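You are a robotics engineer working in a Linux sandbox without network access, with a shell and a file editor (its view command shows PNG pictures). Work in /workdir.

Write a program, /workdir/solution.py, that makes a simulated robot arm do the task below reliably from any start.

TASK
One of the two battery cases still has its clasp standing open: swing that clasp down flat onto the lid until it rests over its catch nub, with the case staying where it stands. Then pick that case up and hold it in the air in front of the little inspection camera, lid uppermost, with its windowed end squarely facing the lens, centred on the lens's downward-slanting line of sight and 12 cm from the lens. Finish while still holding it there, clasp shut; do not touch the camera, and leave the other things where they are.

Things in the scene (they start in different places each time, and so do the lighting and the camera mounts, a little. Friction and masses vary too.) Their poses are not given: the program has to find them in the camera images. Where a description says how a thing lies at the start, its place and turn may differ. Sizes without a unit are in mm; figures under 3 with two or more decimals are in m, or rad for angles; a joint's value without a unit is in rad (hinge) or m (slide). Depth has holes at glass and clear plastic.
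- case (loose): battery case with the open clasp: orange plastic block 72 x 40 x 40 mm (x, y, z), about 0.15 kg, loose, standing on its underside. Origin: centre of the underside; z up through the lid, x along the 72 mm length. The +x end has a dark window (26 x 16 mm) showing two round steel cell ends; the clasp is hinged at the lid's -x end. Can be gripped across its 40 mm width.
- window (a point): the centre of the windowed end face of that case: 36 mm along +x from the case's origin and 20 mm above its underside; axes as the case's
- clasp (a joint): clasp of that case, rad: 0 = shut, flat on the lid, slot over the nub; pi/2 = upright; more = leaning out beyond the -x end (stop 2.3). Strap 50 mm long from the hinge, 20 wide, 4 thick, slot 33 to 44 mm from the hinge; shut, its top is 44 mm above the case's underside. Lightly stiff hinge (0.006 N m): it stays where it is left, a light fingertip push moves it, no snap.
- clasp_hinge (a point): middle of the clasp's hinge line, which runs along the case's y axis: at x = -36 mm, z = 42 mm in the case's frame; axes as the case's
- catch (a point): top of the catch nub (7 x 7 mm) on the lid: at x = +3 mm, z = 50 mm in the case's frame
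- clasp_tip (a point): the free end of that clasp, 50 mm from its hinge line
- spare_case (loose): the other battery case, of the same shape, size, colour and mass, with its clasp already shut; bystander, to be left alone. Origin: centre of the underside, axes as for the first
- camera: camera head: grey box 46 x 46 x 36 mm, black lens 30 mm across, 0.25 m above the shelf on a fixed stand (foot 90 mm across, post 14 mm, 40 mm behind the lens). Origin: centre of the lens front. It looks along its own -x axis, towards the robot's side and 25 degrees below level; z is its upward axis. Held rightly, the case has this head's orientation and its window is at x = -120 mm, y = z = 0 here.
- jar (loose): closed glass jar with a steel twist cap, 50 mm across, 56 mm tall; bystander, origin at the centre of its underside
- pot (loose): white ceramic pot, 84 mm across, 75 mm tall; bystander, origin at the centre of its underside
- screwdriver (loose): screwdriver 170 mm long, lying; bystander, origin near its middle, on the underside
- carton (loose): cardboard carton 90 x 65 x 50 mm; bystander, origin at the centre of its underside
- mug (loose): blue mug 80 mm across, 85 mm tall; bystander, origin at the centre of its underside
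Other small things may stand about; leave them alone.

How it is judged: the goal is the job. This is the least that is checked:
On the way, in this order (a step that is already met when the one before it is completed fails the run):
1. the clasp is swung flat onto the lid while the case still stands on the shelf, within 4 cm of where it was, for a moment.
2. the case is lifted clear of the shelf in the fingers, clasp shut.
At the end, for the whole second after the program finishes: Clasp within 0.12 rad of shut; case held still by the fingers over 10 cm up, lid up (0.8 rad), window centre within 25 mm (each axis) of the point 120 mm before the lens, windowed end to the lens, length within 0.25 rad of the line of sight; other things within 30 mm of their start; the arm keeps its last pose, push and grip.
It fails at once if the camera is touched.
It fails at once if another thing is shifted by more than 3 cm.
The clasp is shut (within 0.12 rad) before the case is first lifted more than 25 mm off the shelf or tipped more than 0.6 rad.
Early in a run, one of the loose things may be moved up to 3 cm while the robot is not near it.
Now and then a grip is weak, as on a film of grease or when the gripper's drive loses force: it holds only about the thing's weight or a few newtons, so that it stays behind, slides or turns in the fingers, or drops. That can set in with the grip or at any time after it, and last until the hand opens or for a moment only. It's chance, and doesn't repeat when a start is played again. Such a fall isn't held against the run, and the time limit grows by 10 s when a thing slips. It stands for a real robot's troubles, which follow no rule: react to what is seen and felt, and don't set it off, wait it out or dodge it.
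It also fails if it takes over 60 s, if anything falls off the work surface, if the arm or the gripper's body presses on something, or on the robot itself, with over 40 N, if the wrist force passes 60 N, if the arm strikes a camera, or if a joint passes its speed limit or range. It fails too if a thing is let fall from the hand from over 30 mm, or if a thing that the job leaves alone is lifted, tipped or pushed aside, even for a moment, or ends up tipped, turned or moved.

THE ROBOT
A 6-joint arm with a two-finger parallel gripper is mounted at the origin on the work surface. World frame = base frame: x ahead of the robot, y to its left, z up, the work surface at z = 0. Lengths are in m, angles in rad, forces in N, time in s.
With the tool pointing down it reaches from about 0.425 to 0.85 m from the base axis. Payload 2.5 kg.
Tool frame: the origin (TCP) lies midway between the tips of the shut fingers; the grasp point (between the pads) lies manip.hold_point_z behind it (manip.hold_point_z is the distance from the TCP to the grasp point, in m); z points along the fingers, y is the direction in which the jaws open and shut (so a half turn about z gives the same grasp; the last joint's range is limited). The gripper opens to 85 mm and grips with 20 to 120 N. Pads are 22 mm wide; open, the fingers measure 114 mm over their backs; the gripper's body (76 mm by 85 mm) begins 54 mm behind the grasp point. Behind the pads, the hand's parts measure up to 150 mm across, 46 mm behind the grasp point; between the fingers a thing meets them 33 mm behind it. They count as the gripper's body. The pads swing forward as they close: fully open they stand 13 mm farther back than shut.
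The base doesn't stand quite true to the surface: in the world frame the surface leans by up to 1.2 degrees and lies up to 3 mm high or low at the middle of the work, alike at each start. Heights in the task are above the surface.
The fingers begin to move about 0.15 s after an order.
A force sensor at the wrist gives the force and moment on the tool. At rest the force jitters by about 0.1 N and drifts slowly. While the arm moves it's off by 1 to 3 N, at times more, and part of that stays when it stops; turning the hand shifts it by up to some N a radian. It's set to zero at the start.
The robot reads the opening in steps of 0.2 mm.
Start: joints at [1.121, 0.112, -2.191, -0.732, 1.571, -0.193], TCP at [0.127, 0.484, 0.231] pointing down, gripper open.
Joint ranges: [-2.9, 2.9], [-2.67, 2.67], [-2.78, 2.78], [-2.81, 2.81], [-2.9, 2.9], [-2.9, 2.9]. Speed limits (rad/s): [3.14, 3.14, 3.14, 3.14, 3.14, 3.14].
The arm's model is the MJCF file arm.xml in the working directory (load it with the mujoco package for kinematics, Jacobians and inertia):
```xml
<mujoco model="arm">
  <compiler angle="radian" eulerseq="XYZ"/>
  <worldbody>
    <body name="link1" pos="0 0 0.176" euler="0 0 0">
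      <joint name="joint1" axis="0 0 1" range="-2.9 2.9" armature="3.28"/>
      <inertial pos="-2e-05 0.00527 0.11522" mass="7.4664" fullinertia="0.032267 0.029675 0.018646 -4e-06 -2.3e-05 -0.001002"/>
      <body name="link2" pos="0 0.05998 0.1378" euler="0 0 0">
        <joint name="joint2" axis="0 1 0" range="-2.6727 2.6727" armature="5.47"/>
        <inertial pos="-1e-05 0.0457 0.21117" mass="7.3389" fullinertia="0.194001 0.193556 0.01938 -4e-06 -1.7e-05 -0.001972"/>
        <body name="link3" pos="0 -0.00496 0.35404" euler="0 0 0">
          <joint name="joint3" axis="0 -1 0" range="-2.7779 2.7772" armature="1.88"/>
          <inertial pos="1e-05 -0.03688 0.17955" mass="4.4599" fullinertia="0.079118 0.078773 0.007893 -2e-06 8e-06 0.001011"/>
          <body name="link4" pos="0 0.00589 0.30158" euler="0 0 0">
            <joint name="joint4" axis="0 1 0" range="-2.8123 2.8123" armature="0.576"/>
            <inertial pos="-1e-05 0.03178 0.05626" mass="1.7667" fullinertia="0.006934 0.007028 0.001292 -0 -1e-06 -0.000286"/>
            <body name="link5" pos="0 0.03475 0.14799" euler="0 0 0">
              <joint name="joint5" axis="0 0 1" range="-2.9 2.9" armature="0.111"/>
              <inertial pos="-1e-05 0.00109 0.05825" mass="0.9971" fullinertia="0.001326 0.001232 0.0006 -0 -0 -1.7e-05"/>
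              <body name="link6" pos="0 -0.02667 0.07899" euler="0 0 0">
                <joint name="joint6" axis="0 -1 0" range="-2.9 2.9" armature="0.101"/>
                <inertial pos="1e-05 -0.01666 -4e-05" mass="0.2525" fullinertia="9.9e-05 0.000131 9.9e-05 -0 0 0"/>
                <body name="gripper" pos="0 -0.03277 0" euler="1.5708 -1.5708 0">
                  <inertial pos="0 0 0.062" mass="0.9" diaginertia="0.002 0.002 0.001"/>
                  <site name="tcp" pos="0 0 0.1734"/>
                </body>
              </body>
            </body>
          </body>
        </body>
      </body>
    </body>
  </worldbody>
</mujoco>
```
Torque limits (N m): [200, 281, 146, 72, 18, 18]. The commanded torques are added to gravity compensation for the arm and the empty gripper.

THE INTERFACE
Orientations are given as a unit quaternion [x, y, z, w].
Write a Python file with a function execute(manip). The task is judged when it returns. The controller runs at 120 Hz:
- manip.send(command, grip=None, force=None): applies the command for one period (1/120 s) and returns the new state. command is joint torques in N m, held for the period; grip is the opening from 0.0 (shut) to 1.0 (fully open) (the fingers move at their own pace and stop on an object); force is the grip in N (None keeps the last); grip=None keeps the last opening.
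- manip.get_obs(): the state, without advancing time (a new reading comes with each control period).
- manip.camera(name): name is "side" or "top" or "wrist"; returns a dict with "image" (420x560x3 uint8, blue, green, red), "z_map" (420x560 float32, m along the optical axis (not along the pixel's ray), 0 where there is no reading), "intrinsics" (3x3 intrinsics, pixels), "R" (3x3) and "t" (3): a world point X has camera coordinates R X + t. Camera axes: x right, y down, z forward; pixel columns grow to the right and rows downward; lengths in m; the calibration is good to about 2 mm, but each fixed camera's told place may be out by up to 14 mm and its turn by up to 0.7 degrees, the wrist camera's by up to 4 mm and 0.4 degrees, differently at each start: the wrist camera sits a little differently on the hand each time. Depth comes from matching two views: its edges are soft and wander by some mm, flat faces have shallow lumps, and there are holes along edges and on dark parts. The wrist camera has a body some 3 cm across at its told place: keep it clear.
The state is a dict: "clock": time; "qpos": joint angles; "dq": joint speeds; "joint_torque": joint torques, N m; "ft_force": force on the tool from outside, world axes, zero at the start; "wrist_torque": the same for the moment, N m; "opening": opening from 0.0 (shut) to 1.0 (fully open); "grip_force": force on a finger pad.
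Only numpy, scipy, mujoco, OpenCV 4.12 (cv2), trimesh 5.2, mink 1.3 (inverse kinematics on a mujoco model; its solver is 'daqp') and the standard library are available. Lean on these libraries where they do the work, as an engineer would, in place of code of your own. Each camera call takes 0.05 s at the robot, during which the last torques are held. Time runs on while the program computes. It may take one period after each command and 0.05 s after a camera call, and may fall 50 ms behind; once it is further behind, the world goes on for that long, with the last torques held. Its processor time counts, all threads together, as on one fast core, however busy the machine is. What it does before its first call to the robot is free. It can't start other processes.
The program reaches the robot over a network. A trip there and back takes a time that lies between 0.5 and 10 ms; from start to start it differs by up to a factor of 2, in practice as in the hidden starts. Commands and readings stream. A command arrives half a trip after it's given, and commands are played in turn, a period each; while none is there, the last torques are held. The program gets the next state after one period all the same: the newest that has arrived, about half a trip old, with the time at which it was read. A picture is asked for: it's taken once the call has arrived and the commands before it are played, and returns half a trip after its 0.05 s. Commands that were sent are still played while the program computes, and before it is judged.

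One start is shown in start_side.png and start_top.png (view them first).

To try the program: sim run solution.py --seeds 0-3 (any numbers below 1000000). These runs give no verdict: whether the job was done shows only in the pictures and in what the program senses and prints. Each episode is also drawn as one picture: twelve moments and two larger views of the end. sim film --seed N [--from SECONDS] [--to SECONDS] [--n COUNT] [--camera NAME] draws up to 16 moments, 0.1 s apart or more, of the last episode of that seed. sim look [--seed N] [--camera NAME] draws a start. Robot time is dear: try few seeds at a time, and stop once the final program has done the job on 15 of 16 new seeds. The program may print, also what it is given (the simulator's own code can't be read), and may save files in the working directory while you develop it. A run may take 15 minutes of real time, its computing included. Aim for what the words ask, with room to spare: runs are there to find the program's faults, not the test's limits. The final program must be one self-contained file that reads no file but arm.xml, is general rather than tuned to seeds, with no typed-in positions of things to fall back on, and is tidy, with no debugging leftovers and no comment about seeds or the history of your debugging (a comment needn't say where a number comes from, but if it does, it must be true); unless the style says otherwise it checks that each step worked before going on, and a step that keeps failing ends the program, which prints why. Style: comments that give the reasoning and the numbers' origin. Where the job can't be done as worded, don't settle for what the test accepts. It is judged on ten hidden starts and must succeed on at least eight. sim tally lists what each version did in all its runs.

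View /workdir/start_side.png

View /workdir/start_top.png

```bash
cd /workdir; ls -la; sim --help; sim run --help; sim look --help; sim film --help; nproc; python -V
```

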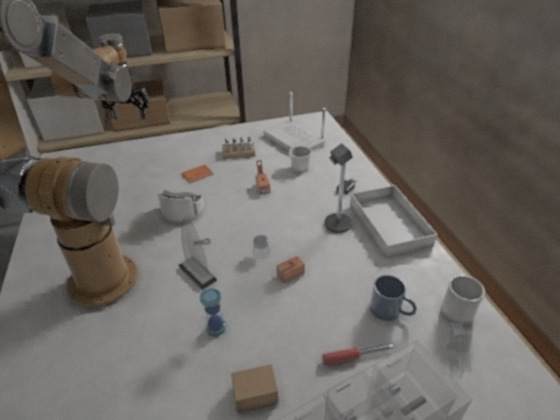

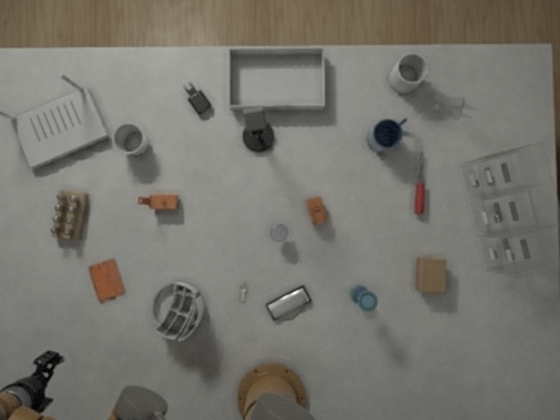

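```text
total 568
drwxr-xr-x  3 agent agent   4096 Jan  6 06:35 .
drwxr-xr-x 23 root  root    4096 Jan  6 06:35 ..
-rw-r--r--  1 agent agent   2103 Jan  1  1970 arm.xml
drwxr-xr-x  2 agent agent   4096 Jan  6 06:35 pics
-rw-r--r--  1 agent agent 289546 Jan  1  1970 start_side.png
-rw-r--r--  1 agent agent 273087 Jan  1  1970 start_top.png
usage: sim [-h] {run,look,film,tally} ...

positional arguments:
  {run,look,film,tally}

options:
  -h, --help            show this help message and exit
usage: sim run [-h] [--seeds SEEDS] [--film] program

positional arguments:
  program

options:
  -h, --help     show this help message and exit
  --seeds SEEDS
  --film
usage: sim look [-h] [--seed SEED] [--camera CAMERA]

options:
  -h, --help       show this help message and exit
  --seed SEED
  --camera CAMERA
usage: sim film [-h] [--seed SEED] [--from START] [--to STOP] [--n N]
                [--camera CAMERA]

options:
  -h, --help       show this help message and exit
  --seed SEED
  --from START
  --to STOP
  --n N
  --camera CAMERA
4
Python 3.13.15
```

```bash
cd /workdir; for s in 1 2 3 4 5 6; do sim look --seed $s --camera top; done; sim look --seed 1 --camera wrist; sim look --seed 1; ls -R pics; sim tally
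```

```bash
cd /workdir; mkdir -p dev; cat > dev/grab.py <<'E'
import numpy as np, pickle, time, os
def execute(manip):
    o=manip.get_obs(); print(o, manip.hold_point_z, [a for a in dir(manip) if not a.startswith('_')])
    d={n:manip.camera(n) for n in ('top','side','wrist')}
    d['obs']=o
    for n in ('top','side','wrist'):
        c=d[n]; print(n,c['intrinsics'],c['R'],-c['R'].T@c['t'])
    k=len([f for f in os.listdir('dev') if f.startswith('g_')])
    pickle.dump(d,open('dev/g_%d.pkl'%time.time_ns(),'wb'))
E
sim run dev/grab.py --seeds 0-1; ls dev pics
```

```text
picture: /workdir/pics/look_1.png
picture: /workdir/pics/look_2.png
picture: /workdir/pics/look_3.png
picture: /workdir/pics/look_4.png
picture: /workdir/pics/look_5.png
picture: /workdir/pics/look_6.png
picture: /workdir/pics/look_7.png
picture: /workdir/pics/look_8.png
pics:
look_1.png
look_2.png
look_3.png
look_4.png
look_5.png
look_6.png
look_7.png
look_8.png
no runs yet
```

```text
seed 0: ran (1.47 s)
  peaks (forces smoothed over 0.04 s; joint_speed as a share of its limit): {'wrist_N': 1.3, 'joint_speed': 0.03}
  printed:
    {'clock': 0.0, 'qpos': array([ 1.12134274,  0.11635083, -2.19828951, -0.72691197,  1.57074817,
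           -0.19254078]), 'dq': array([ 1.12961269e-03, -6.53109342e-04, -2.28076006e-03, -9.44861972e-04,
           -1.87925448e-03, -7.41334588e-05]), 'joint_torque': array([ 5.38420484e-01, -2.54594463e+01,  2.01572618e+01, -6.10845973e+00,
            1.47500914e-02,  8.99017619e-03]), 'ft_force': array([0., 0., 0.]), 'wrist_torque': array([-4.72677921e-05, -6.65072936e-04,  4.02309536e-04]), 'grip_force': 0.0, 'opening': 0.9997189695550351} 0.0187 ['Unreachable', 'camera', 'get_obs', 'hold_point_z', 'send']
    top [[470.38496951   0.         274.08790216]
     [  0.         470.38496951 204.90531422]
     [  0.           0.           1.        ]] [[-0.01307833 -0.99991088  0.00268155]
     [-0.99597022  0.01278873 -0.0887681 ]
     [ 0.08872589 -0.00383168 -0.99604871]] [ 0.42609648 -0.02472857  1.30127805]
    side [[417.31060642   0.         280.5199609 ]
     [  0.         417.31060642 206.48071271]
     [  0.           0.           1.        ]] [[ 0.96689881 -0.25444151  0.01913663]
     [-0.13808825 -0.58486182 -0.79929237]
     [ 0.21456545  0.7701923  -0.60063757]] [ 0.27753117 -0.90454849  0.84241995]
    wrist [[404.0898925    0.         282.29311019]
     [  0.         404.0898925  207.5369636 ]
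     [  0.           0.           1.        ]] [[ 0.96732553 -0.25351079 -0.00368805]
     [-0.23857612 -0.91506946  0.32516045]
     [-0.0858065  -0.31365612 -0.94565167]] [0.12750009 0.56223559 0.36601935]
seed 1: ran (1.47 s)
  peaks (forces smoothed over 0.04 s; joint_speed as a share of its limit): {'wrist_N': 1.3, 'joint_speed': 0.03}
  printed:
    {'clock': 0.0, 'qpos': array([ 1.12136169,  0.11636819, -2.19831593, -0.72693083,  1.57075353,
           -0.19249067]), 'dq': array([-0.0004238 ,  0.00044194, -0.00194944, -0.00010343,  0.00244342,
            0.00188592]), 'joint_torque': array([ 5.43292464e-01, -2.54889072e+01,  2.01683813e+01, -6.10512326e+00,
            3.95766157e-02,  2.09251940e-02]), 'ft_force': array([0., 0., 0.]), 'wrist_torque': array([0.00770857, 0.00513875, 0.00290468]), 'grip_force': 0.0, 'opening': 0.9997189695550351} 0.0187 ['Unreachable', 'camera', 'get_obs', 'hold_point_z', 'send']
    top [[470.38496951   0.         274.08790216]
     [  0.         470.38496951 204.90531422]
     [  0.           0.           1.        ]] [[-0.01972979 -0.99978384 -0.00655805]
     [-0.99486436  0.02028317 -0.09916401]
     [ 0.0992756   0.00456789 -0.99504949]] [ 0.39842694 -0.01111543  1.31545248]
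    side [[417.31060642   0.         280.5199609 ]
     [  0.         417.31060642 206.48071271]
     [  0.           0.           1.        ]] [[ 0.96055263 -0.27802952 -0.00618327]
     [-0.17525978 -0.58793524 -0.78969371]
     [ 0.2159228   0.75962605 -0.61347014]] [ 0.27703447 -0.89102915  0.85777373]
    wrist [[404.0898925    0.         282.29311019]
     [  0.         404.0898925  207.5369636 ]
     [  0.           0.           1.        ]] [[ 0.96732553 -0.25351079 -0.00368805]
     [-0.23857612 -0.91506946  0.32516045]
     [-0.0858065  -0.31365612 -0.94565167]] [0.1275003  0.56223581 0.36602282]
2 run
dev:
g_1799217415282824911.pkl
g_1799217416683585582.pkl
grab.py

pics:
look_1.png
look_2.png
look_3.png
look_4.png
look_5.png
look_6.png
look_7.png
look_8.png
```

```bash
cd /workdir; python -c "
import cv2,numpy as np,glob,pickle
I=[cv2.imread(f'pics/look_{i}.png') for i in range(1,9)];print([i.shape for i in I])
cv2.imwrite('dev/a.png',np.vstack([np.hstack(I[0:3]),np.hstack(I[3:6])]))
rows=[]
for f in sorted(glob.glob('dev/g_*'))[:1]:
  d=pickle.load(open(f,'rb'))
  rows.append(np.hstack([d[n]['image'] for n in ('top','side','wrist')]))
  rows.append(np.hstack([cv2.applyColorMap(np.clip((d[n]['z_map']-a)/(b-a)*255,0,255).astype('u1'),cv2.COLORMAP_TURBO) for n,a,b in (('top',1,1.4),('side',.7,2),('wrist',.1,.6))]))
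cv2.imwrite('dev/b.png',np.vstack(rows))
"
```

View /workdir/dev/a.png

View /workdir/dev/b.png

```text
[(420, 560, 3), (420, 560, 3), (420, 560, 3), (420, 560, 3), (420, 560, 3), (420, 560, 3), (420, 560, 3), (420, 560, 3)]
```

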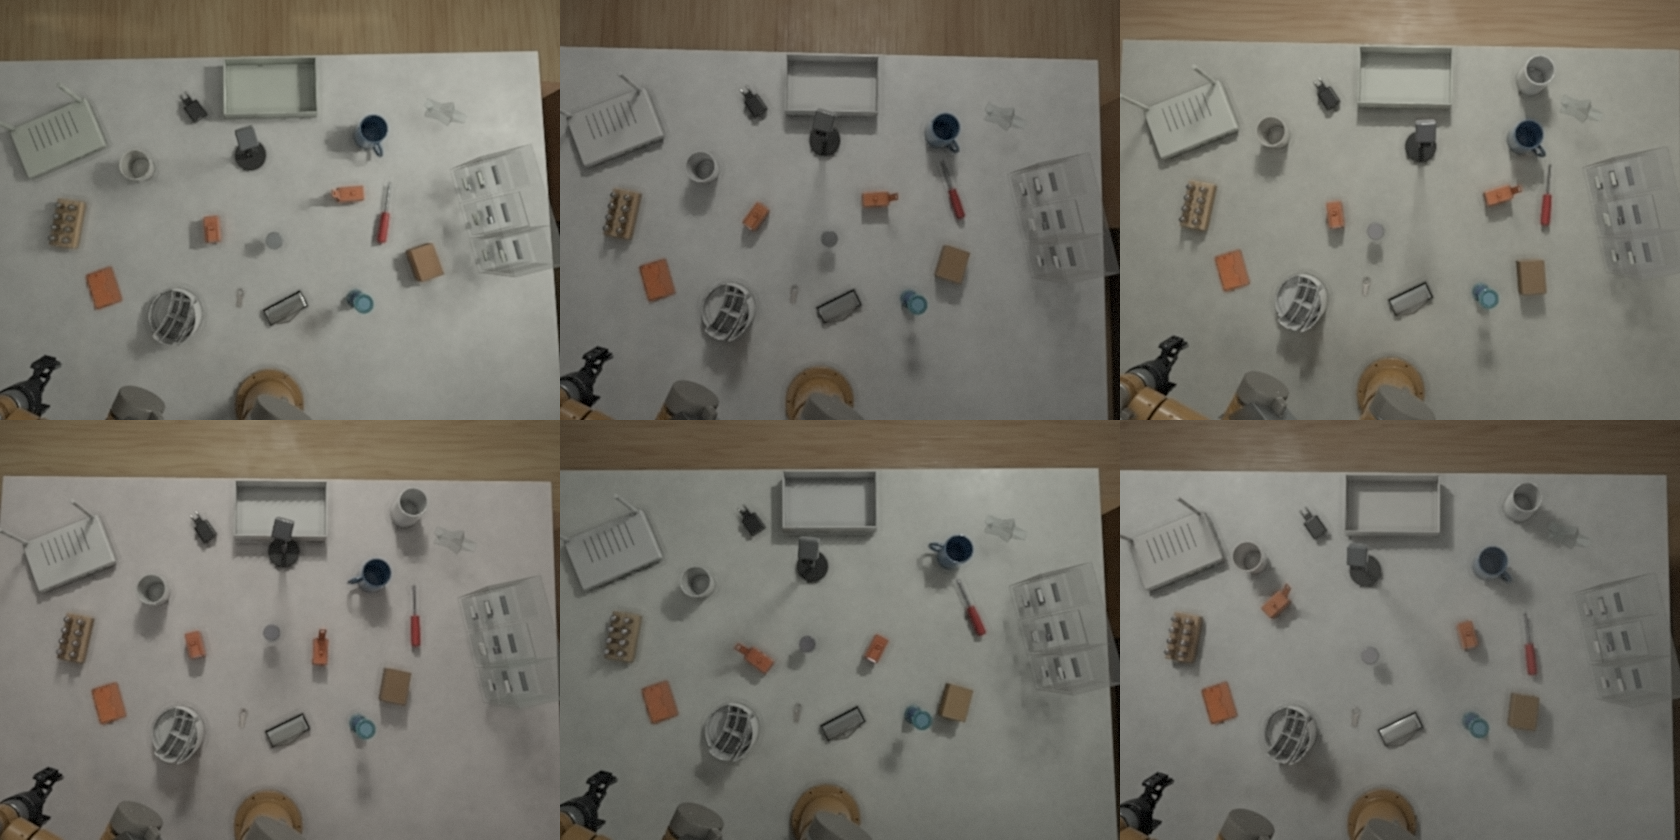

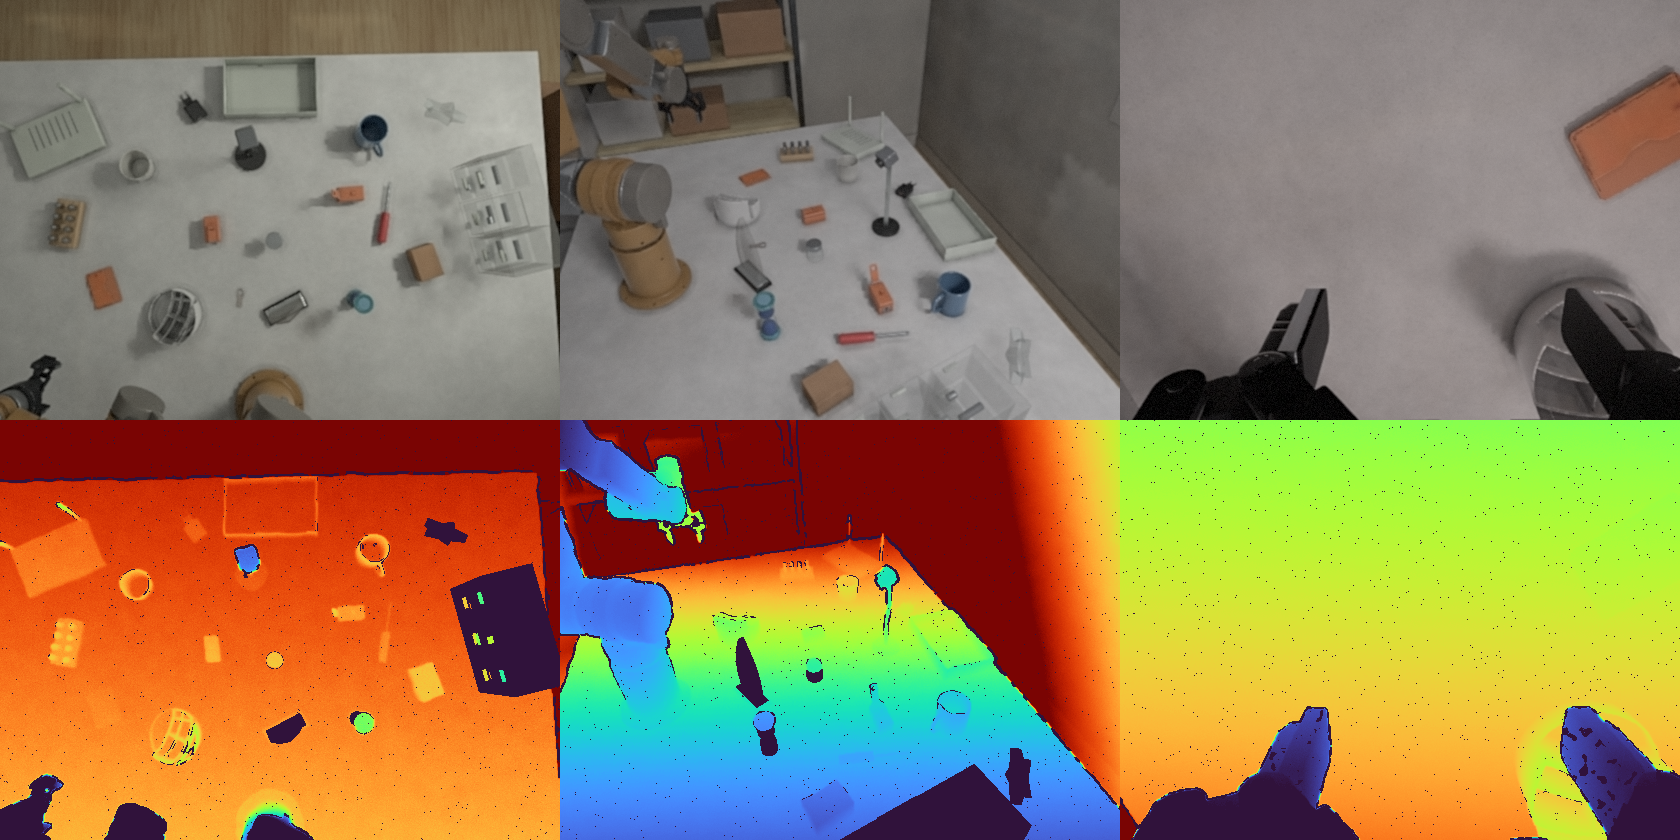

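```bash
cd /workdir; cat > dev/kin.py <<'E'
import numpy as np, mujoco, pickle, glob, cv2
np.set_printoptions(precision=4,suppress=True)
m=mujoco.MjModel.from_xml_path('arm.xml');d=mujoco.MjData(m)
for f in sorted(glob.glob('dev/g_*')):
    g=pickle.load(open(f,'rb'))
    d.qpos[:]=g['obs']['qpos'];mujoco.mj_forward(m,d)
    R=d.site_xmat[0].reshape(3,3);p=d.site_xpos[0]
    print(R,p)
    c=g['wrist'];print(R.T@c['R'].T, R.T@(-c['R'].T@c['t']-p))
    M=np.zeros((6,6));mujoco.mj_fullM(m,d,M) if mujoco.__version__>='3.10' and False else None
    for n in('top','side','wrist'):
        c=g[n];K=c['intrinsics'];v,u=np.mgrid[:420,:560];z=c['z_map']
        P=(np.dstack([(u-K[0,2])/K[0,0]*z,(v-K[1,2])/K[1,1]*z,z])-c['t'])@c['R']
        k=(z>0)&(abs(P[...,2])<.03)&(P[...,0]>.1)&(P[...,0]<.9)&(abs(P[...,1])<.7)
        Q=P[k]
        for t in(.01,.005,.004):
            A=np.c_[Q[:,:2]-[.55,0],np.ones(len(Q))];w=np.linalg.lstsq(A,Q[:,2],rcond=None)[0];r=Q[:,2]-A@w;Q=Q[abs(r)<t]
        print(n,w,r.std())
        hsv=cv2.cvtColor(c['image'],cv2.COLOR_BGR2HSV)
        o=((hsv[...,0]<16)&(hsv[...,1]>110)&(z>0)).astype('u1')
        N,L,S,_=cv2.connectedComponentsWithStats(o)
        for i in range(1,N):
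            if S[i,4]>80 and n=='top':print('  ',S[i,4],np.median(hsv[L==i],0),np.median(P[L==i],0))
        if n=='top':
            k=(z>0)&(P[...,2]>.2)&(P[...,0]>.4);print('head',k.sum(),np.median(P[k],0))
print(mujoco.__version__, mujoco.mj_fullM.__doc__)
E
python dev/kin.py; python -c "
import mink,inspect;print(inspect.signature(mink.solve_ik));print(inspect.signature(mink.FrameTask.__init__));print(inspect.signature(mink.ConfigurationLimit.__init__))"
```

```text
[[ 0.2541  0.9672 -0.0073]
 [ 0.967  -0.2542 -0.0153]
 [-0.0167 -0.0032 -0.9999]] [0.125  0.4793 0.2246]
[[ 0.0007 -0.9509 -0.3094]
 [ 1.      0.0008 -0.0002]
 [ 0.0005 -0.3094  0.9509]] [ 0.0785 -0.0191 -0.1427]
top [ 0.0158  0.0092 -0.0001] 0.0023668221072641153
   1515 [ 14. 139.  47.] [ 0.7663 -1.006  -0.3509]
   281 [ 10. 130. 150.] [ 0.5527 -0.211   0.0375]
   187 [  2. 132. 125.] [ 0.4577 -0.3027  0.0177]
   275 [ 10. 132. 135.] [0.4639 0.1667 0.0414]
   894 [ 11. 143. 129.] [0.309  0.4713 0.0053]
head 431 [0.6533 0.0502 0.2799]
side [ 0.0137 -0.0029 -0.0079] 0.0019429055954302157
wrist [ 0.0223 -0.0036  0.0049] 0.0014738312378838204
[[ 0.254   0.9672 -0.0073]
 [ 0.9671 -0.2541 -0.0153]
 [-0.0166 -0.0032 -0.9999]] [0.125  0.4793 0.2246]
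[[ 0.0006 -0.9509 -0.3094]
 [ 1.      0.0008 -0.0003]
 [ 0.0005 -0.3094  0.9509]] [ 0.0785 -0.0191 -0.1427]
top [0.0162 0.0009 0.0056] 0.0023490796531252774
   818 [ 14. 116.  83.] [ 0.7269 -1.0355 -0.3527]
   221 [  2. 135. 128.] [ 0.5265 -0.3781  0.0275]
   344 [ 11. 133. 143.] [0.4985 0.2753 0.045 ]
   295 [ 11. 135. 125.] [ 0.4616 -0.1277  0.0445]
   933 [ 11. 143. 148.] [0.3315 0.4569 0.0077]
head 462 [ 0.7331 -0.0532  0.2867]
side [ 0.0089  0.0045 -0.0014] 0.001923419678666427
wrist [ 0.0183 -0.0022  0.0034] 0.0014437422024439794
3.10.0 mj_fullM(m: mujoco._structs.MjModel, d: mujoco._structs.MjData, dst: typing.Annotated[numpy.typing.NDArray[numpy.float64], "[m, n]", "flags.writeable", "flags.c_contiguous"]) -> None

Convert sparse inertia matrix into full (i.e. dense) matrix.

(configuration: mink.configuration.Configuration, tasks: Sequence[mink.tasks.task.BaseTask], dt: float, solver: str, damping: float = 1e-12, safety_break: bool = False, limits: Optional[Sequence[mink.limits.limit.Limit]] = None, constraints: Optional[Sequence[mink.tasks.task.Task]] = None, **kwargs) -> numpy.ndarray
(self, frame_name: 'str | int', frame_type: 'str', position_cost: 'npt.ArrayLike', orientation_cost: 'npt.ArrayLike', gain: 'float' = 1.0, lm_damping: 'float' = 0.0)
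(self, model: mujoco._structs.MjModel, gain: float = 0.95, min_distance_from_limits: float = 0.0)
```

```bash
cd /workdir; cat > dev/base.py <<'E'
import cv2, mink, mujoco, numpy as np
from scipy.interpolate import CubicSpline
from scipy.spatial.transform import Rotation
DT=1/120
def pose(R,p):
    T=np.eye(4);T[:3,:3]=R;T[:3,3]=p;return T
def rot(axis,a): return Rotation.from_euler(axis,a).as_matrix()
DOWN=np.diag([1.,-1,-1])
class Arm:
    def __init__(s,manip):
        s.manip=manip;s.model=mujoco.MjModel.from_xml_path('arm.xml');s.data=mujoco.MjData(s.model)
        s.model.opt.gravity[:]=0
        s.cfg=mink.Configuration(s.model);s.task=mink.FrameTask('tcp','site',1.,.3)
        s.lim=[mink.ConfigurationLimit(s.model,min_distance_from_limits=.05)]
        s.obs=manip.get_obs();s.q=s.obs['qpos'].copy();s.I=np.zeros(6);s.log=[];s.grip=None;s.force=None
        s.M=np.zeros((6,6))
    def fk(s,q):
        s.data.qpos[:]=q;mujoco.mj_kinematics(s.model,s.data);return pose(s.data.site_xmat[0].reshape(3,3),s.data.site_xpos[0])
    def ik(s,T,q):
        s.cfg.update(q);s.task.set_target(mink.SE3.from_matrix(T))
        for _ in range(30):
            if np.abs(s.task.compute_error(s.cfg)).max()<1e-4:return s.cfg.q.copy()
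            v=mink.solve_ik(s.cfg,[s.task],1.,'daqp',damping=1e-5,limits=s.lim)
            s.cfg.integrate_inplace(v/max(1,np.abs(v).max()/.5),1.)
        raise RuntimeError('ik')
    def tick(s,q=None,v=np.zeros(6),a=np.zeros(6)):
        if q is not None:s.q=q
        o=s.obs;d=s.data;d.qpos[:]=o['qpos'];d.qvel[:]=v;mujoco.mj_forward(s.model,d);mujoco.mj_fullM(s.model,d,s.M)
        e=s.q-v*.012-o['qpos'];w=22
        s.I=np.clip(s.I+s.M@e*w*w*4*DT,-np.array([15,15,15,6,3,3]),np.array([15,15,15,6,3,3]))
        tau=s.M@(a+w*w*e+1.6*w*(v-o['dq']))+d.qfrc_bias+s.I
        s.obs=s.manip.send(tau,s.grip,s.force)
        s.log.append(np.r_[o['clock'],s.q,v,o['qpos'],o['dq'],tau,s.I,o['ft_force'],o['wrist_torque'],o['opening'],o['grip_force'],s.M@a+d.qfrc_bias,o['joint_torque']])
    def wait(s,t):
        for _ in range(int(t/DT)):s.tick()
    def goq(s,q1,vm=1.4):
        q0=s.q.copy();T=max(.6,1.875*np.abs(q1-q0).max()/vm)
        for t in np.linspace(0,1,int(T/DT)):
            s.tick(q0+(q1-q0)*(10*t**3-15*t**4+6*t**5),(q1-q0)*30*t*t*(1-t)**2/T,(q1-q0)*60*t*(1-t)*(1-2*t)/T/T)
E
cat > dev/look.py <<'E'
import sys,pickle,time;sys.path.insert(0,'dev')
from base import *
def cloud(c):
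    K=c['intrinsics'];v,u=np.mgrid[:420,:560];z=c['z_map']
    return (np.dstack([(u-K[0,2])/K[0,0]*z,(v-K[1,2])/K[1,1]*z,z])-c['t'])@c['R']
def execute(manip):
    A=Arm(manip);A.wait(.3);c=manip.camera('top');P=cloud(c);z=c['z_map']
    out=[('top',c,A.obs)]
    w=manip.camera('wrist');X=np.linalg.inv(A.fk(A.obs['qpos']))@pose(w['R'].T,-w['R'].T@w['t'])
    head=np.median(P[(z>0)&(P[...,2]>.22)&(P[...,0]>.4)],0)-[0,0,.02]
    hsv=cv2.cvtColor(c['image'],cv2.COLOR_BGR2HSV)
    o=((hsv[...,0]<16)&(hsv[...,0]>6)&(hsv[...,1]>110)&(z>0)&(P[...,2]>.025)&(P[...,0]>.3)).astype('u1')
    N,L,S,_=cv2.connectedComponentsWithStats(o)
    cases=sorted([np.median(P[L==i],0) for i in range(1,N) if S[i,4]>150],key=lambda p:-p[1]);print(head,cases)
    def view(name,p,yaw,tilt,dist):
        R=rot('z',yaw)@rot('y',-tilt)@DOWN;Rc=R@X[:3,:3]
        T=pose(R,p-Rc[:,2]*dist-R@X[:3,3]);t=time.process_time()
        try:q=A.ik(T,np.r_[np.arctan2(T[1,3],T[0,3])-.2,.2,-2,-.7,1.57,0])
        except RuntimeError: print('noik',name,T[:3,3]);return
        print(name,T[:3,3].round(3),q.round(2),time.process_time()-t)
        A.goq(q);A.wait(.3);out.append((name,manip.camera('wrist'),A.obs));print(A.obs['qpos']-q)
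    q=A.ik(pose(A.fk(A.q)[:3,:3],A.fk(A.q)[:3,3]+[0,0,.1]),A.q);A.goq(q)
    for i,p in enumerate(cases[:2]):
        az=np.arctan2(p[1],p[0])
        view('case',p,az,0,.3); view('case',p,az+1.2,0,.24); view('case',p,az,0,.33)
        if i==0:
            view('head',head,0,1.0,.27);view('head',head,0,1.3,.22);view('head',head,0,.7,.25);view('head',head,0,1.0,.27)
    pickle.dump((out,np.array(A.log)),open('dev/l_%d.pkl'%(head[0]*1000),'wb'))
E
sim run dev/look.py --seeds 0
```

```text
seed 0: ran (20.63 s, 0.19 s of it while the program computed)
  peaks (forces smoothed over 0.04 s; joint_speed as a share of its limit): {'wrist_N': 2.83, 'joint_speed': 0.45}
  printed:
    [ 0.73232805 -0.05317478  0.26598535] [array([0.4985575 , 0.27501196, 0.04516408]), array([ 0.46289347, -0.12948032,  0.04408482])]
    case [0.52  0.265 0.188] [ 0.31  0.41 -1.97 -0.81  1.57 -0.2 ] 0.0
    [-3.08851269e-03  1.71664430e-03  7.91868784e-05 -2.69290657e-03
     -6.30171946e-06  2.07822525e-04]
    case [0.518 0.273 0.131] [ 0.32  0.55 -2.01 -0.99  1.57 -1.38] 0.0
    [ 7.34771303e-06  1.67484634e-04 -1.36038592e-04 -5.13195709e-04
     -1.15378466e-05 -3.05474271e-03]
    case [0.529 0.27  0.216] [ 0.31  0.37 -1.9  -0.7   1.57 -0.19] 0.0
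    [-3.42558239e-05 -3.65371938e-04  2.28425971e-04  8.42497878e-04
     -2.03745912e-05  3.13645388e-03]
    head [ 0.639 -0.072  0.332] [-0.38  0.78 -2.16 -2.33  1.89 -0.21] 0.004010604000000084
    [-6.21843964e-04  3.16784577e-04 -3.46435058e-04 -1.92263028e-03
      4.15164363e-04 -2.99206596e-05]
    head [ 0.665 -0.072  0.274] [-0.38  1.27 -1.76 -2.74  1.93 -0.11] 0.0
    [ 4.18065865e-05  2.43890618e-03  3.03583576e-03 -3.99655363e-03
      3.98966447e-04  6.56890841e-04]
    head [ 0.67  -0.072  0.338] [-0.32  0.5  -2.05 -1.65  1.78 -0.25] 0.0
    [ 6.28485160e-05 -1.52257895e-03 -4.53317607e-04  3.35839127e-03
     -4.63586980e-04 -4.47791081e-04]
    head [ 0.639 -0.072  0.332] [-0.38  0.78 -2.16 -2.33  1.89 -0.21] 0.0
    [-0.00027734  0.00138346 -0.00078801 -0.00463477  0.00061643  0.00012378]
    case [ 0.472 -0.152  0.187] [-0.51  0.22 -2.27 -0.92  1.57 -0.23] 0.0
    [-2.00805420e-04 -6.81105326e-04 -9.61542133e-06  2.56058230e-03
     -5.92405935e-04 -1.65408318e-05]
    case [ 0.476 -0.144  0.13 ] [-0.49  0.41 -2.32 -1.16  1.57 -1.42] 0.0040284019999998755
    [ 8.52584453e-05  3.36789335e-04 -2.06535459e-04 -6.27336062e-04
     -5.71085625e-04 -3.03656909e-03]
    case [ 0.48  -0.154  0.215] [-0.5   0.16 -2.2  -0.79  1.57 -0.23] 0.0
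    [-8.40116731e-05 -4.74087784e-04  2.97262311e-04  9.85925306e-04
     -5.96948703e-04  3.09833384e-03]
seed 0 drawn, picture: /workdir/pics/film_3_0.png
1 run
```

```bash
cd /workdir; cat > dev/show.py <<'E'
import cv2,numpy as np,glob,pickle,sys
out,L=pickle.load(open(sys.argv[1],'rb'))
I=[o[1]['image'] for o in out[1:10]]
cv2.imwrite('dev/a.png',np.vstack([np.hstack(I[i:i+3]) for i in (0,3,6)]))
I=[cv2.applyColorMap(np.clip((o[1]['z_map']-.15)/.2*255,0,255).astype('u1'),cv2.COLORMAP_TURBO) for o in out[1:10]]
cv2.imwrite('dev/b.png',np.vstack([np.hstack(I[i:i+3]) for i in (0,3,6)]))
np.set_printoptions(precision=3,suppress=True,linewidth=150)
q,v,qm,dq,tau,I=[L[:,1+6*i:7+6*i] for i in range(6)];ff=L[:,45:51]
for j in range(6):
    k=abs(dq[:,j])>.08
    A=np.c_[np.sign(dq[k,j]),dq[k,j],np.ones(k.sum()),ff[k,j]];w=np.linalg.lstsq(A,(tau-ff)[k,j],rcond=None)[0];print(j,w,((tau-ff)[k,j]-A@w).std(),abs(q-qm)[:,j].max())
print(np.unique(np.diff(L[:,0]).round(3),return_counts=True))
E
python dev/show.py dev/l_732.pkl; python -c "import matplotlib"
```

View /workdir/dev/a.png

View /workdir/dev/b.png

```text
0 [ 1.379  2.588 -1.379  0.004] 0.3929883887476728 0.01928027338323579
1 [ 5.81   3.504  0.055 -0.024] 0.9613042597514906 0.019092910607194646
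2 [ 2.308  1.119  0.097 -0.016] 0.36475621491049504 0.017595065969360668
3 [ 1.612  1.016 -0.001  0.026] 0.12561153942536804 0.022900248151496605
4 [ 0.356  0.149 -0.     0.115] 0.01734620046757068 0.011481538957768489
5 [0.359 0.17  0.003 0.037] 0.02182490106126344 0.020010389370410775
(array([0.008, 0.067, 0.075, 0.25 ]), array([2198,    7,    2,    1]))
Traceback (most recent call last):
  File "<string>", line 1, in <module>
    import matplotlib
ModuleNotFoundError: No module named 'matplotlib'
```

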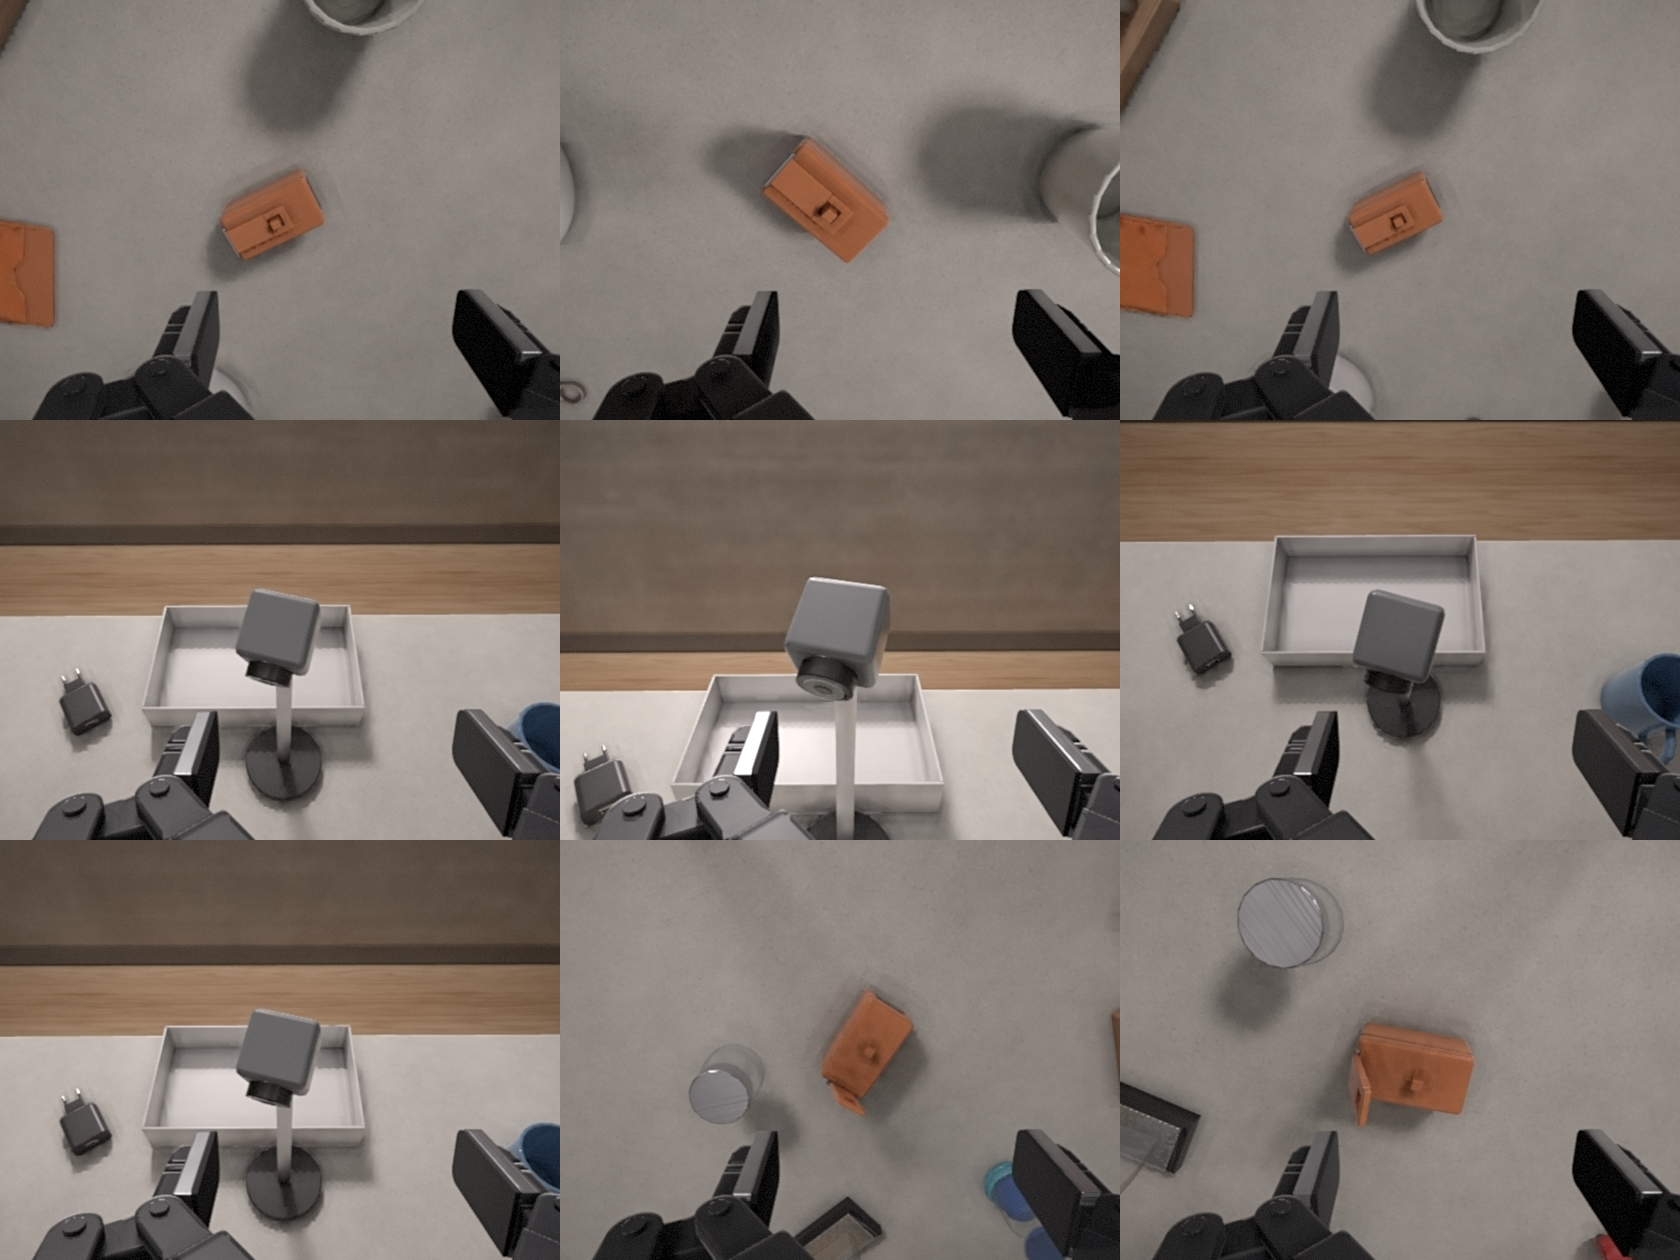

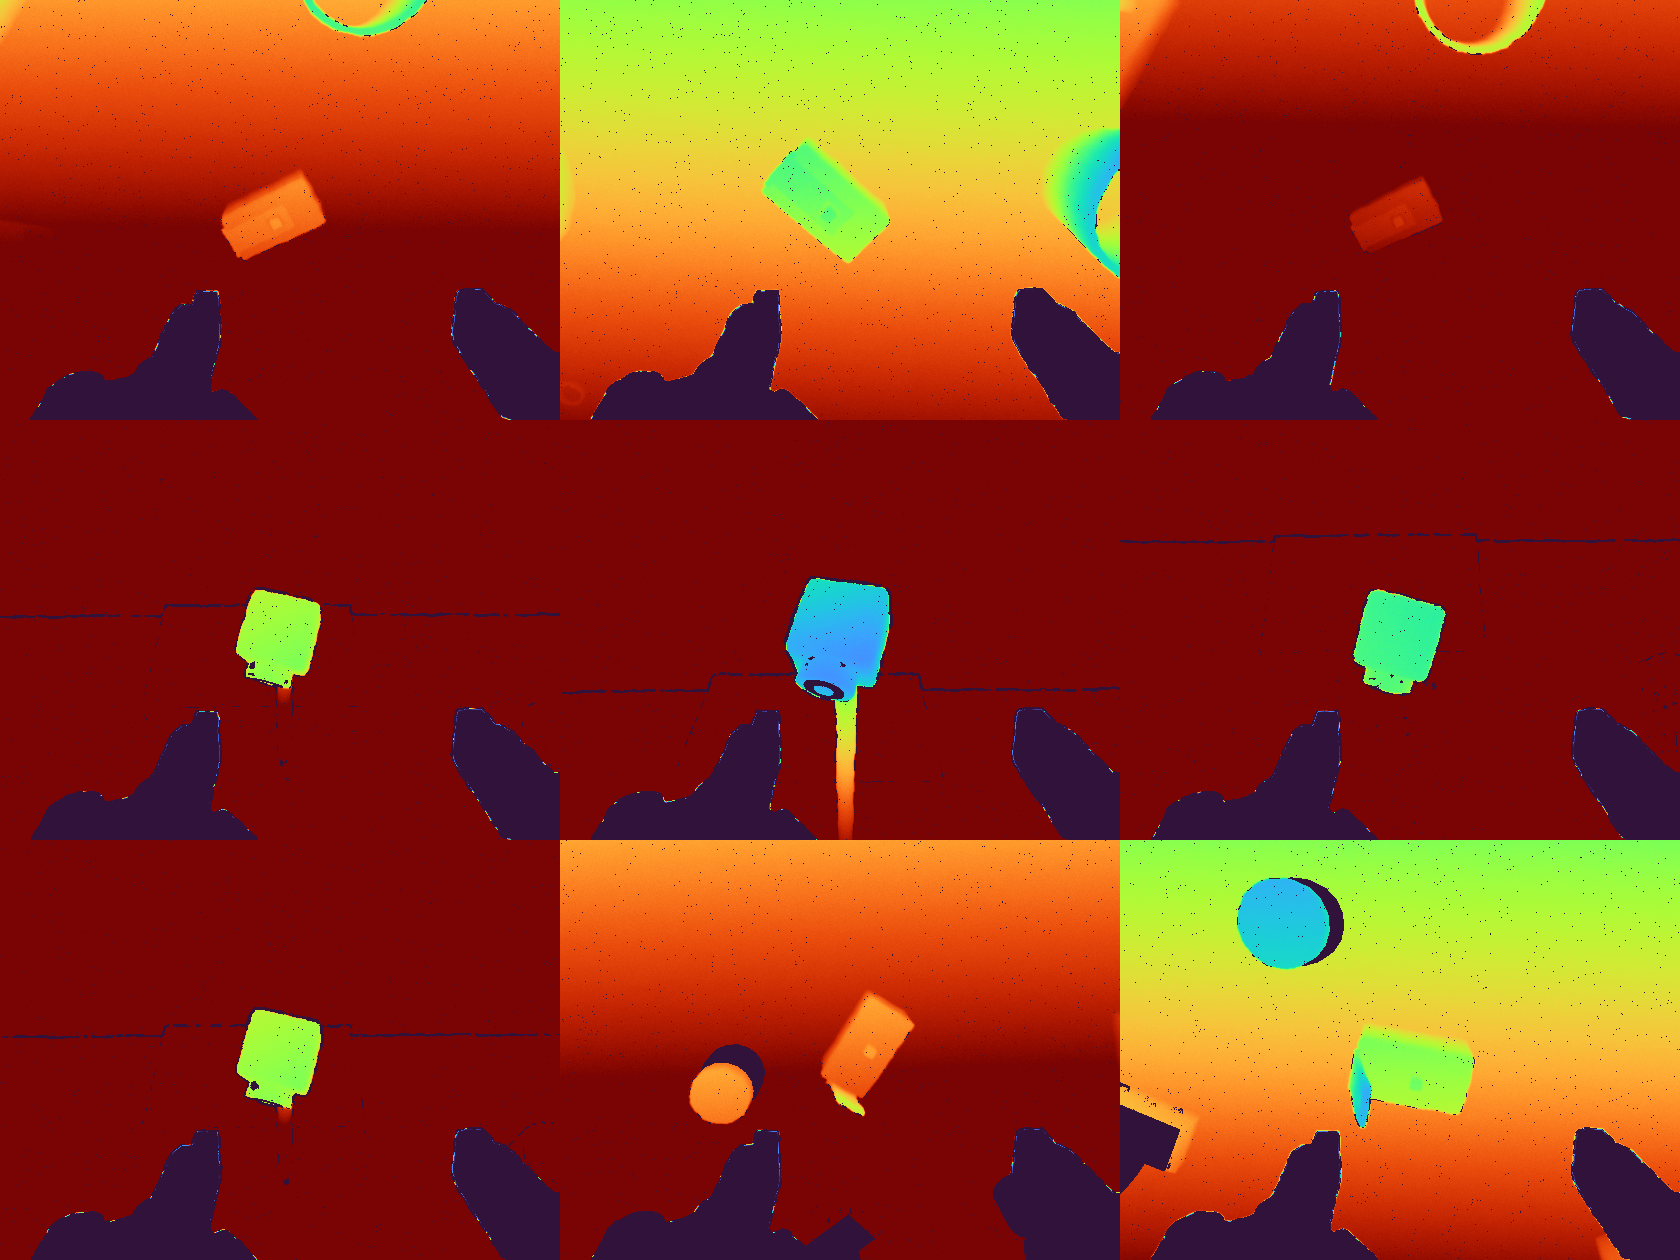

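```bash
cd /workdir; cat > dev/fit0.py <<'E'
import sys,pickle,time;sys.path.insert(0,'dev')
from look import *
from scipy.optimize import least_squares
np.set_printoptions(precision=4,suppress=True,linewidth=150)
out,L=pickle.load(open('dev/l_732.pkl','rb'))
class M:
    def get_obs(s):return out[0][2]
A=Arm(M())
def box(p,c,h,r):
    q=np.abs(p-c)-(np.array(h)-r);return np.linalg.norm(np.maximum(q,0),axis=-1)+np.minimum(q.max(-1),0)-r
def cyl(p,L):
    q=np.c_[np.abs(p[:,0]-.02)-.02,np.hypot(p[:,1],p[:,2])-.015];return np.linalg.norm(np.maximum(q,0),axis=-1)+np.minimum(q.max(-1),0)
vis=[]
for n,c,o in out[1:]:
    X=np.linalg.inv(A.fk(o['qpos']))@pose(c['R'].T,-c['R'].T@c['t'])
    P=cloud(c);z=c['z_map'];k=(z>0)&(abs(P[...,2])<.02)&(P[...,0]<.9);Q=P[k]
    for t in(.006,.004,.003):
        B=np.c_[Q[:,:2]-[.55,0],np.ones(len(Q))];w=np.linalg.lstsq(B,Q[:,2],rcond=None)[0];r=Q[:,2]-B@w;Q=Q[abs(r)<t]
    print(n,X[:3,3],'plane',w,r.std().round(4),'minz',z[z>0].min())
    if n=='head':
        k=(z>0)&(np.linalg.norm(P-[.735,-.053,.265],axis=-1)<.06)&(P[...,2]>.235)
        for er in (1,5):
          Q=P[cv2.erode(cv2.morphologyEx(k.astype('u1'),cv2.MORPH_CLOSE,np.ones((3,3))),np.ones((er,er))).astype(bool)&k]
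          def f(x):
            p=(Q-x[:3])@(rot('z',x[3])@rot('y',-np.radians(25)));return np.minimum(box(p,[x[4]+.023,0,0],[.023,.023,.018],x[5]),cyl(p,x[4]))
          s=least_squares(f,[.70,-.05,.25,0,.012,.003],loss='cauchy',f_scale=.001,x_scale=[1,1,1,30,1,1]);print('   ',s.x,np.median(abs(s.fun)))
          if er==1:
            x=s.x;p=(Q-x[:3])@(rot('z',x[3])@rot('y',-np.radians(25)));im=np.zeros((400,800,3),'u1')
            for a in p: im[int(200-a[1]*5000)%400,int(50+a[0]*5000)%400]=255;im[int(200-a[2]*5000)%400,400+int(50+a[0]*5000)%400]=255
            vis.append(im)
cv2.imwrite('dev/a.png',np.vstack(vis[:3]))
cv2.imwrite('dev/b.png',np.hstack([cv2.resize(out[i][1]['image'][130:300,190:360],None,fx=3.5,fy=3.5,interpolation=cv2.INTER_CUBIC) for i in (2,5,9)]))
E
python dev/fit0.py
```

View /workdir/dev/a.png

View /workdir/dev/b.png

```text
case [ 0.0785 -0.0191 -0.1427] plane [0.0131 0.0034 0.002 ] 0.0008 minz 0.077492744
case [ 0.0785 -0.0191 -0.1427] plane [ 0.0128 -0.0046  0.004 ] 0.0007 minz 0.0778311
case [ 0.0785 -0.0191 -0.1427] plane [0.0132 0.0034 0.002 ] 0.0009 minz 0.07729586
head [ 0.0785 -0.0191 -0.1427] plane [ 0.0214  0.0003 -0.    ] 0.0013 minz 0.077740304
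    [ 0.6983 -0.0434  0.2536 -0.2864  0.0098  0.006 ] 0.0004088147243041535
    [ 0.6989 -0.0435  0.2539 -0.2874  0.0092  0.0059] 0.0004121157650096678
head [ 0.0785 -0.0191 -0.1427] plane [ 0.0256 -0.0018 -0.0019] 0.0015 minz 0.078229226
    [ 0.6988 -0.0436  0.2527 -0.285   0.0102  0.0059] 0.0003640747166485476
    [ 0.6989 -0.0437  0.2528 -0.2859  0.01    0.0058] 0.00035636784844435016
head [ 0.0785 -0.0191 -0.1427] plane [0.0198 0.0022 0.0014] 0.0012 minz 0.07795807
    [ 0.6978 -0.0433  0.2546 -0.2872  0.0101  0.0061] 0.0004567996302455007
    [ 0.6999 -0.0441  0.2556 -0.284   0.0079  0.0061] 0.0004471500031159653
head [ 0.0785 -0.0191 -0.1427] plane [ 0.0214  0.0005 -0.0001] 0.0013 minz 0.07809902
    [ 0.6984 -0.0435  0.2536 -0.2828  0.0096  0.0062] 0.000426046159893753
    [ 0.699  -0.0436  0.2539 -0.2835  0.009   0.0059] 0.00043401918103847404
case [ 0.0785 -0.0191 -0.1427] plane [0.018  0.0052 0.0044] 0.0007 minz 0.077909015
case [ 0.0784 -0.0191 -0.1427] plane [0.0122 0.0004 0.0032] 0.0007 minz 0.07815162
case [ 0.0785 -0.0191 -0.1427] plane [0.018  0.0052 0.0044] 0.0008 minz 0.07743778
```

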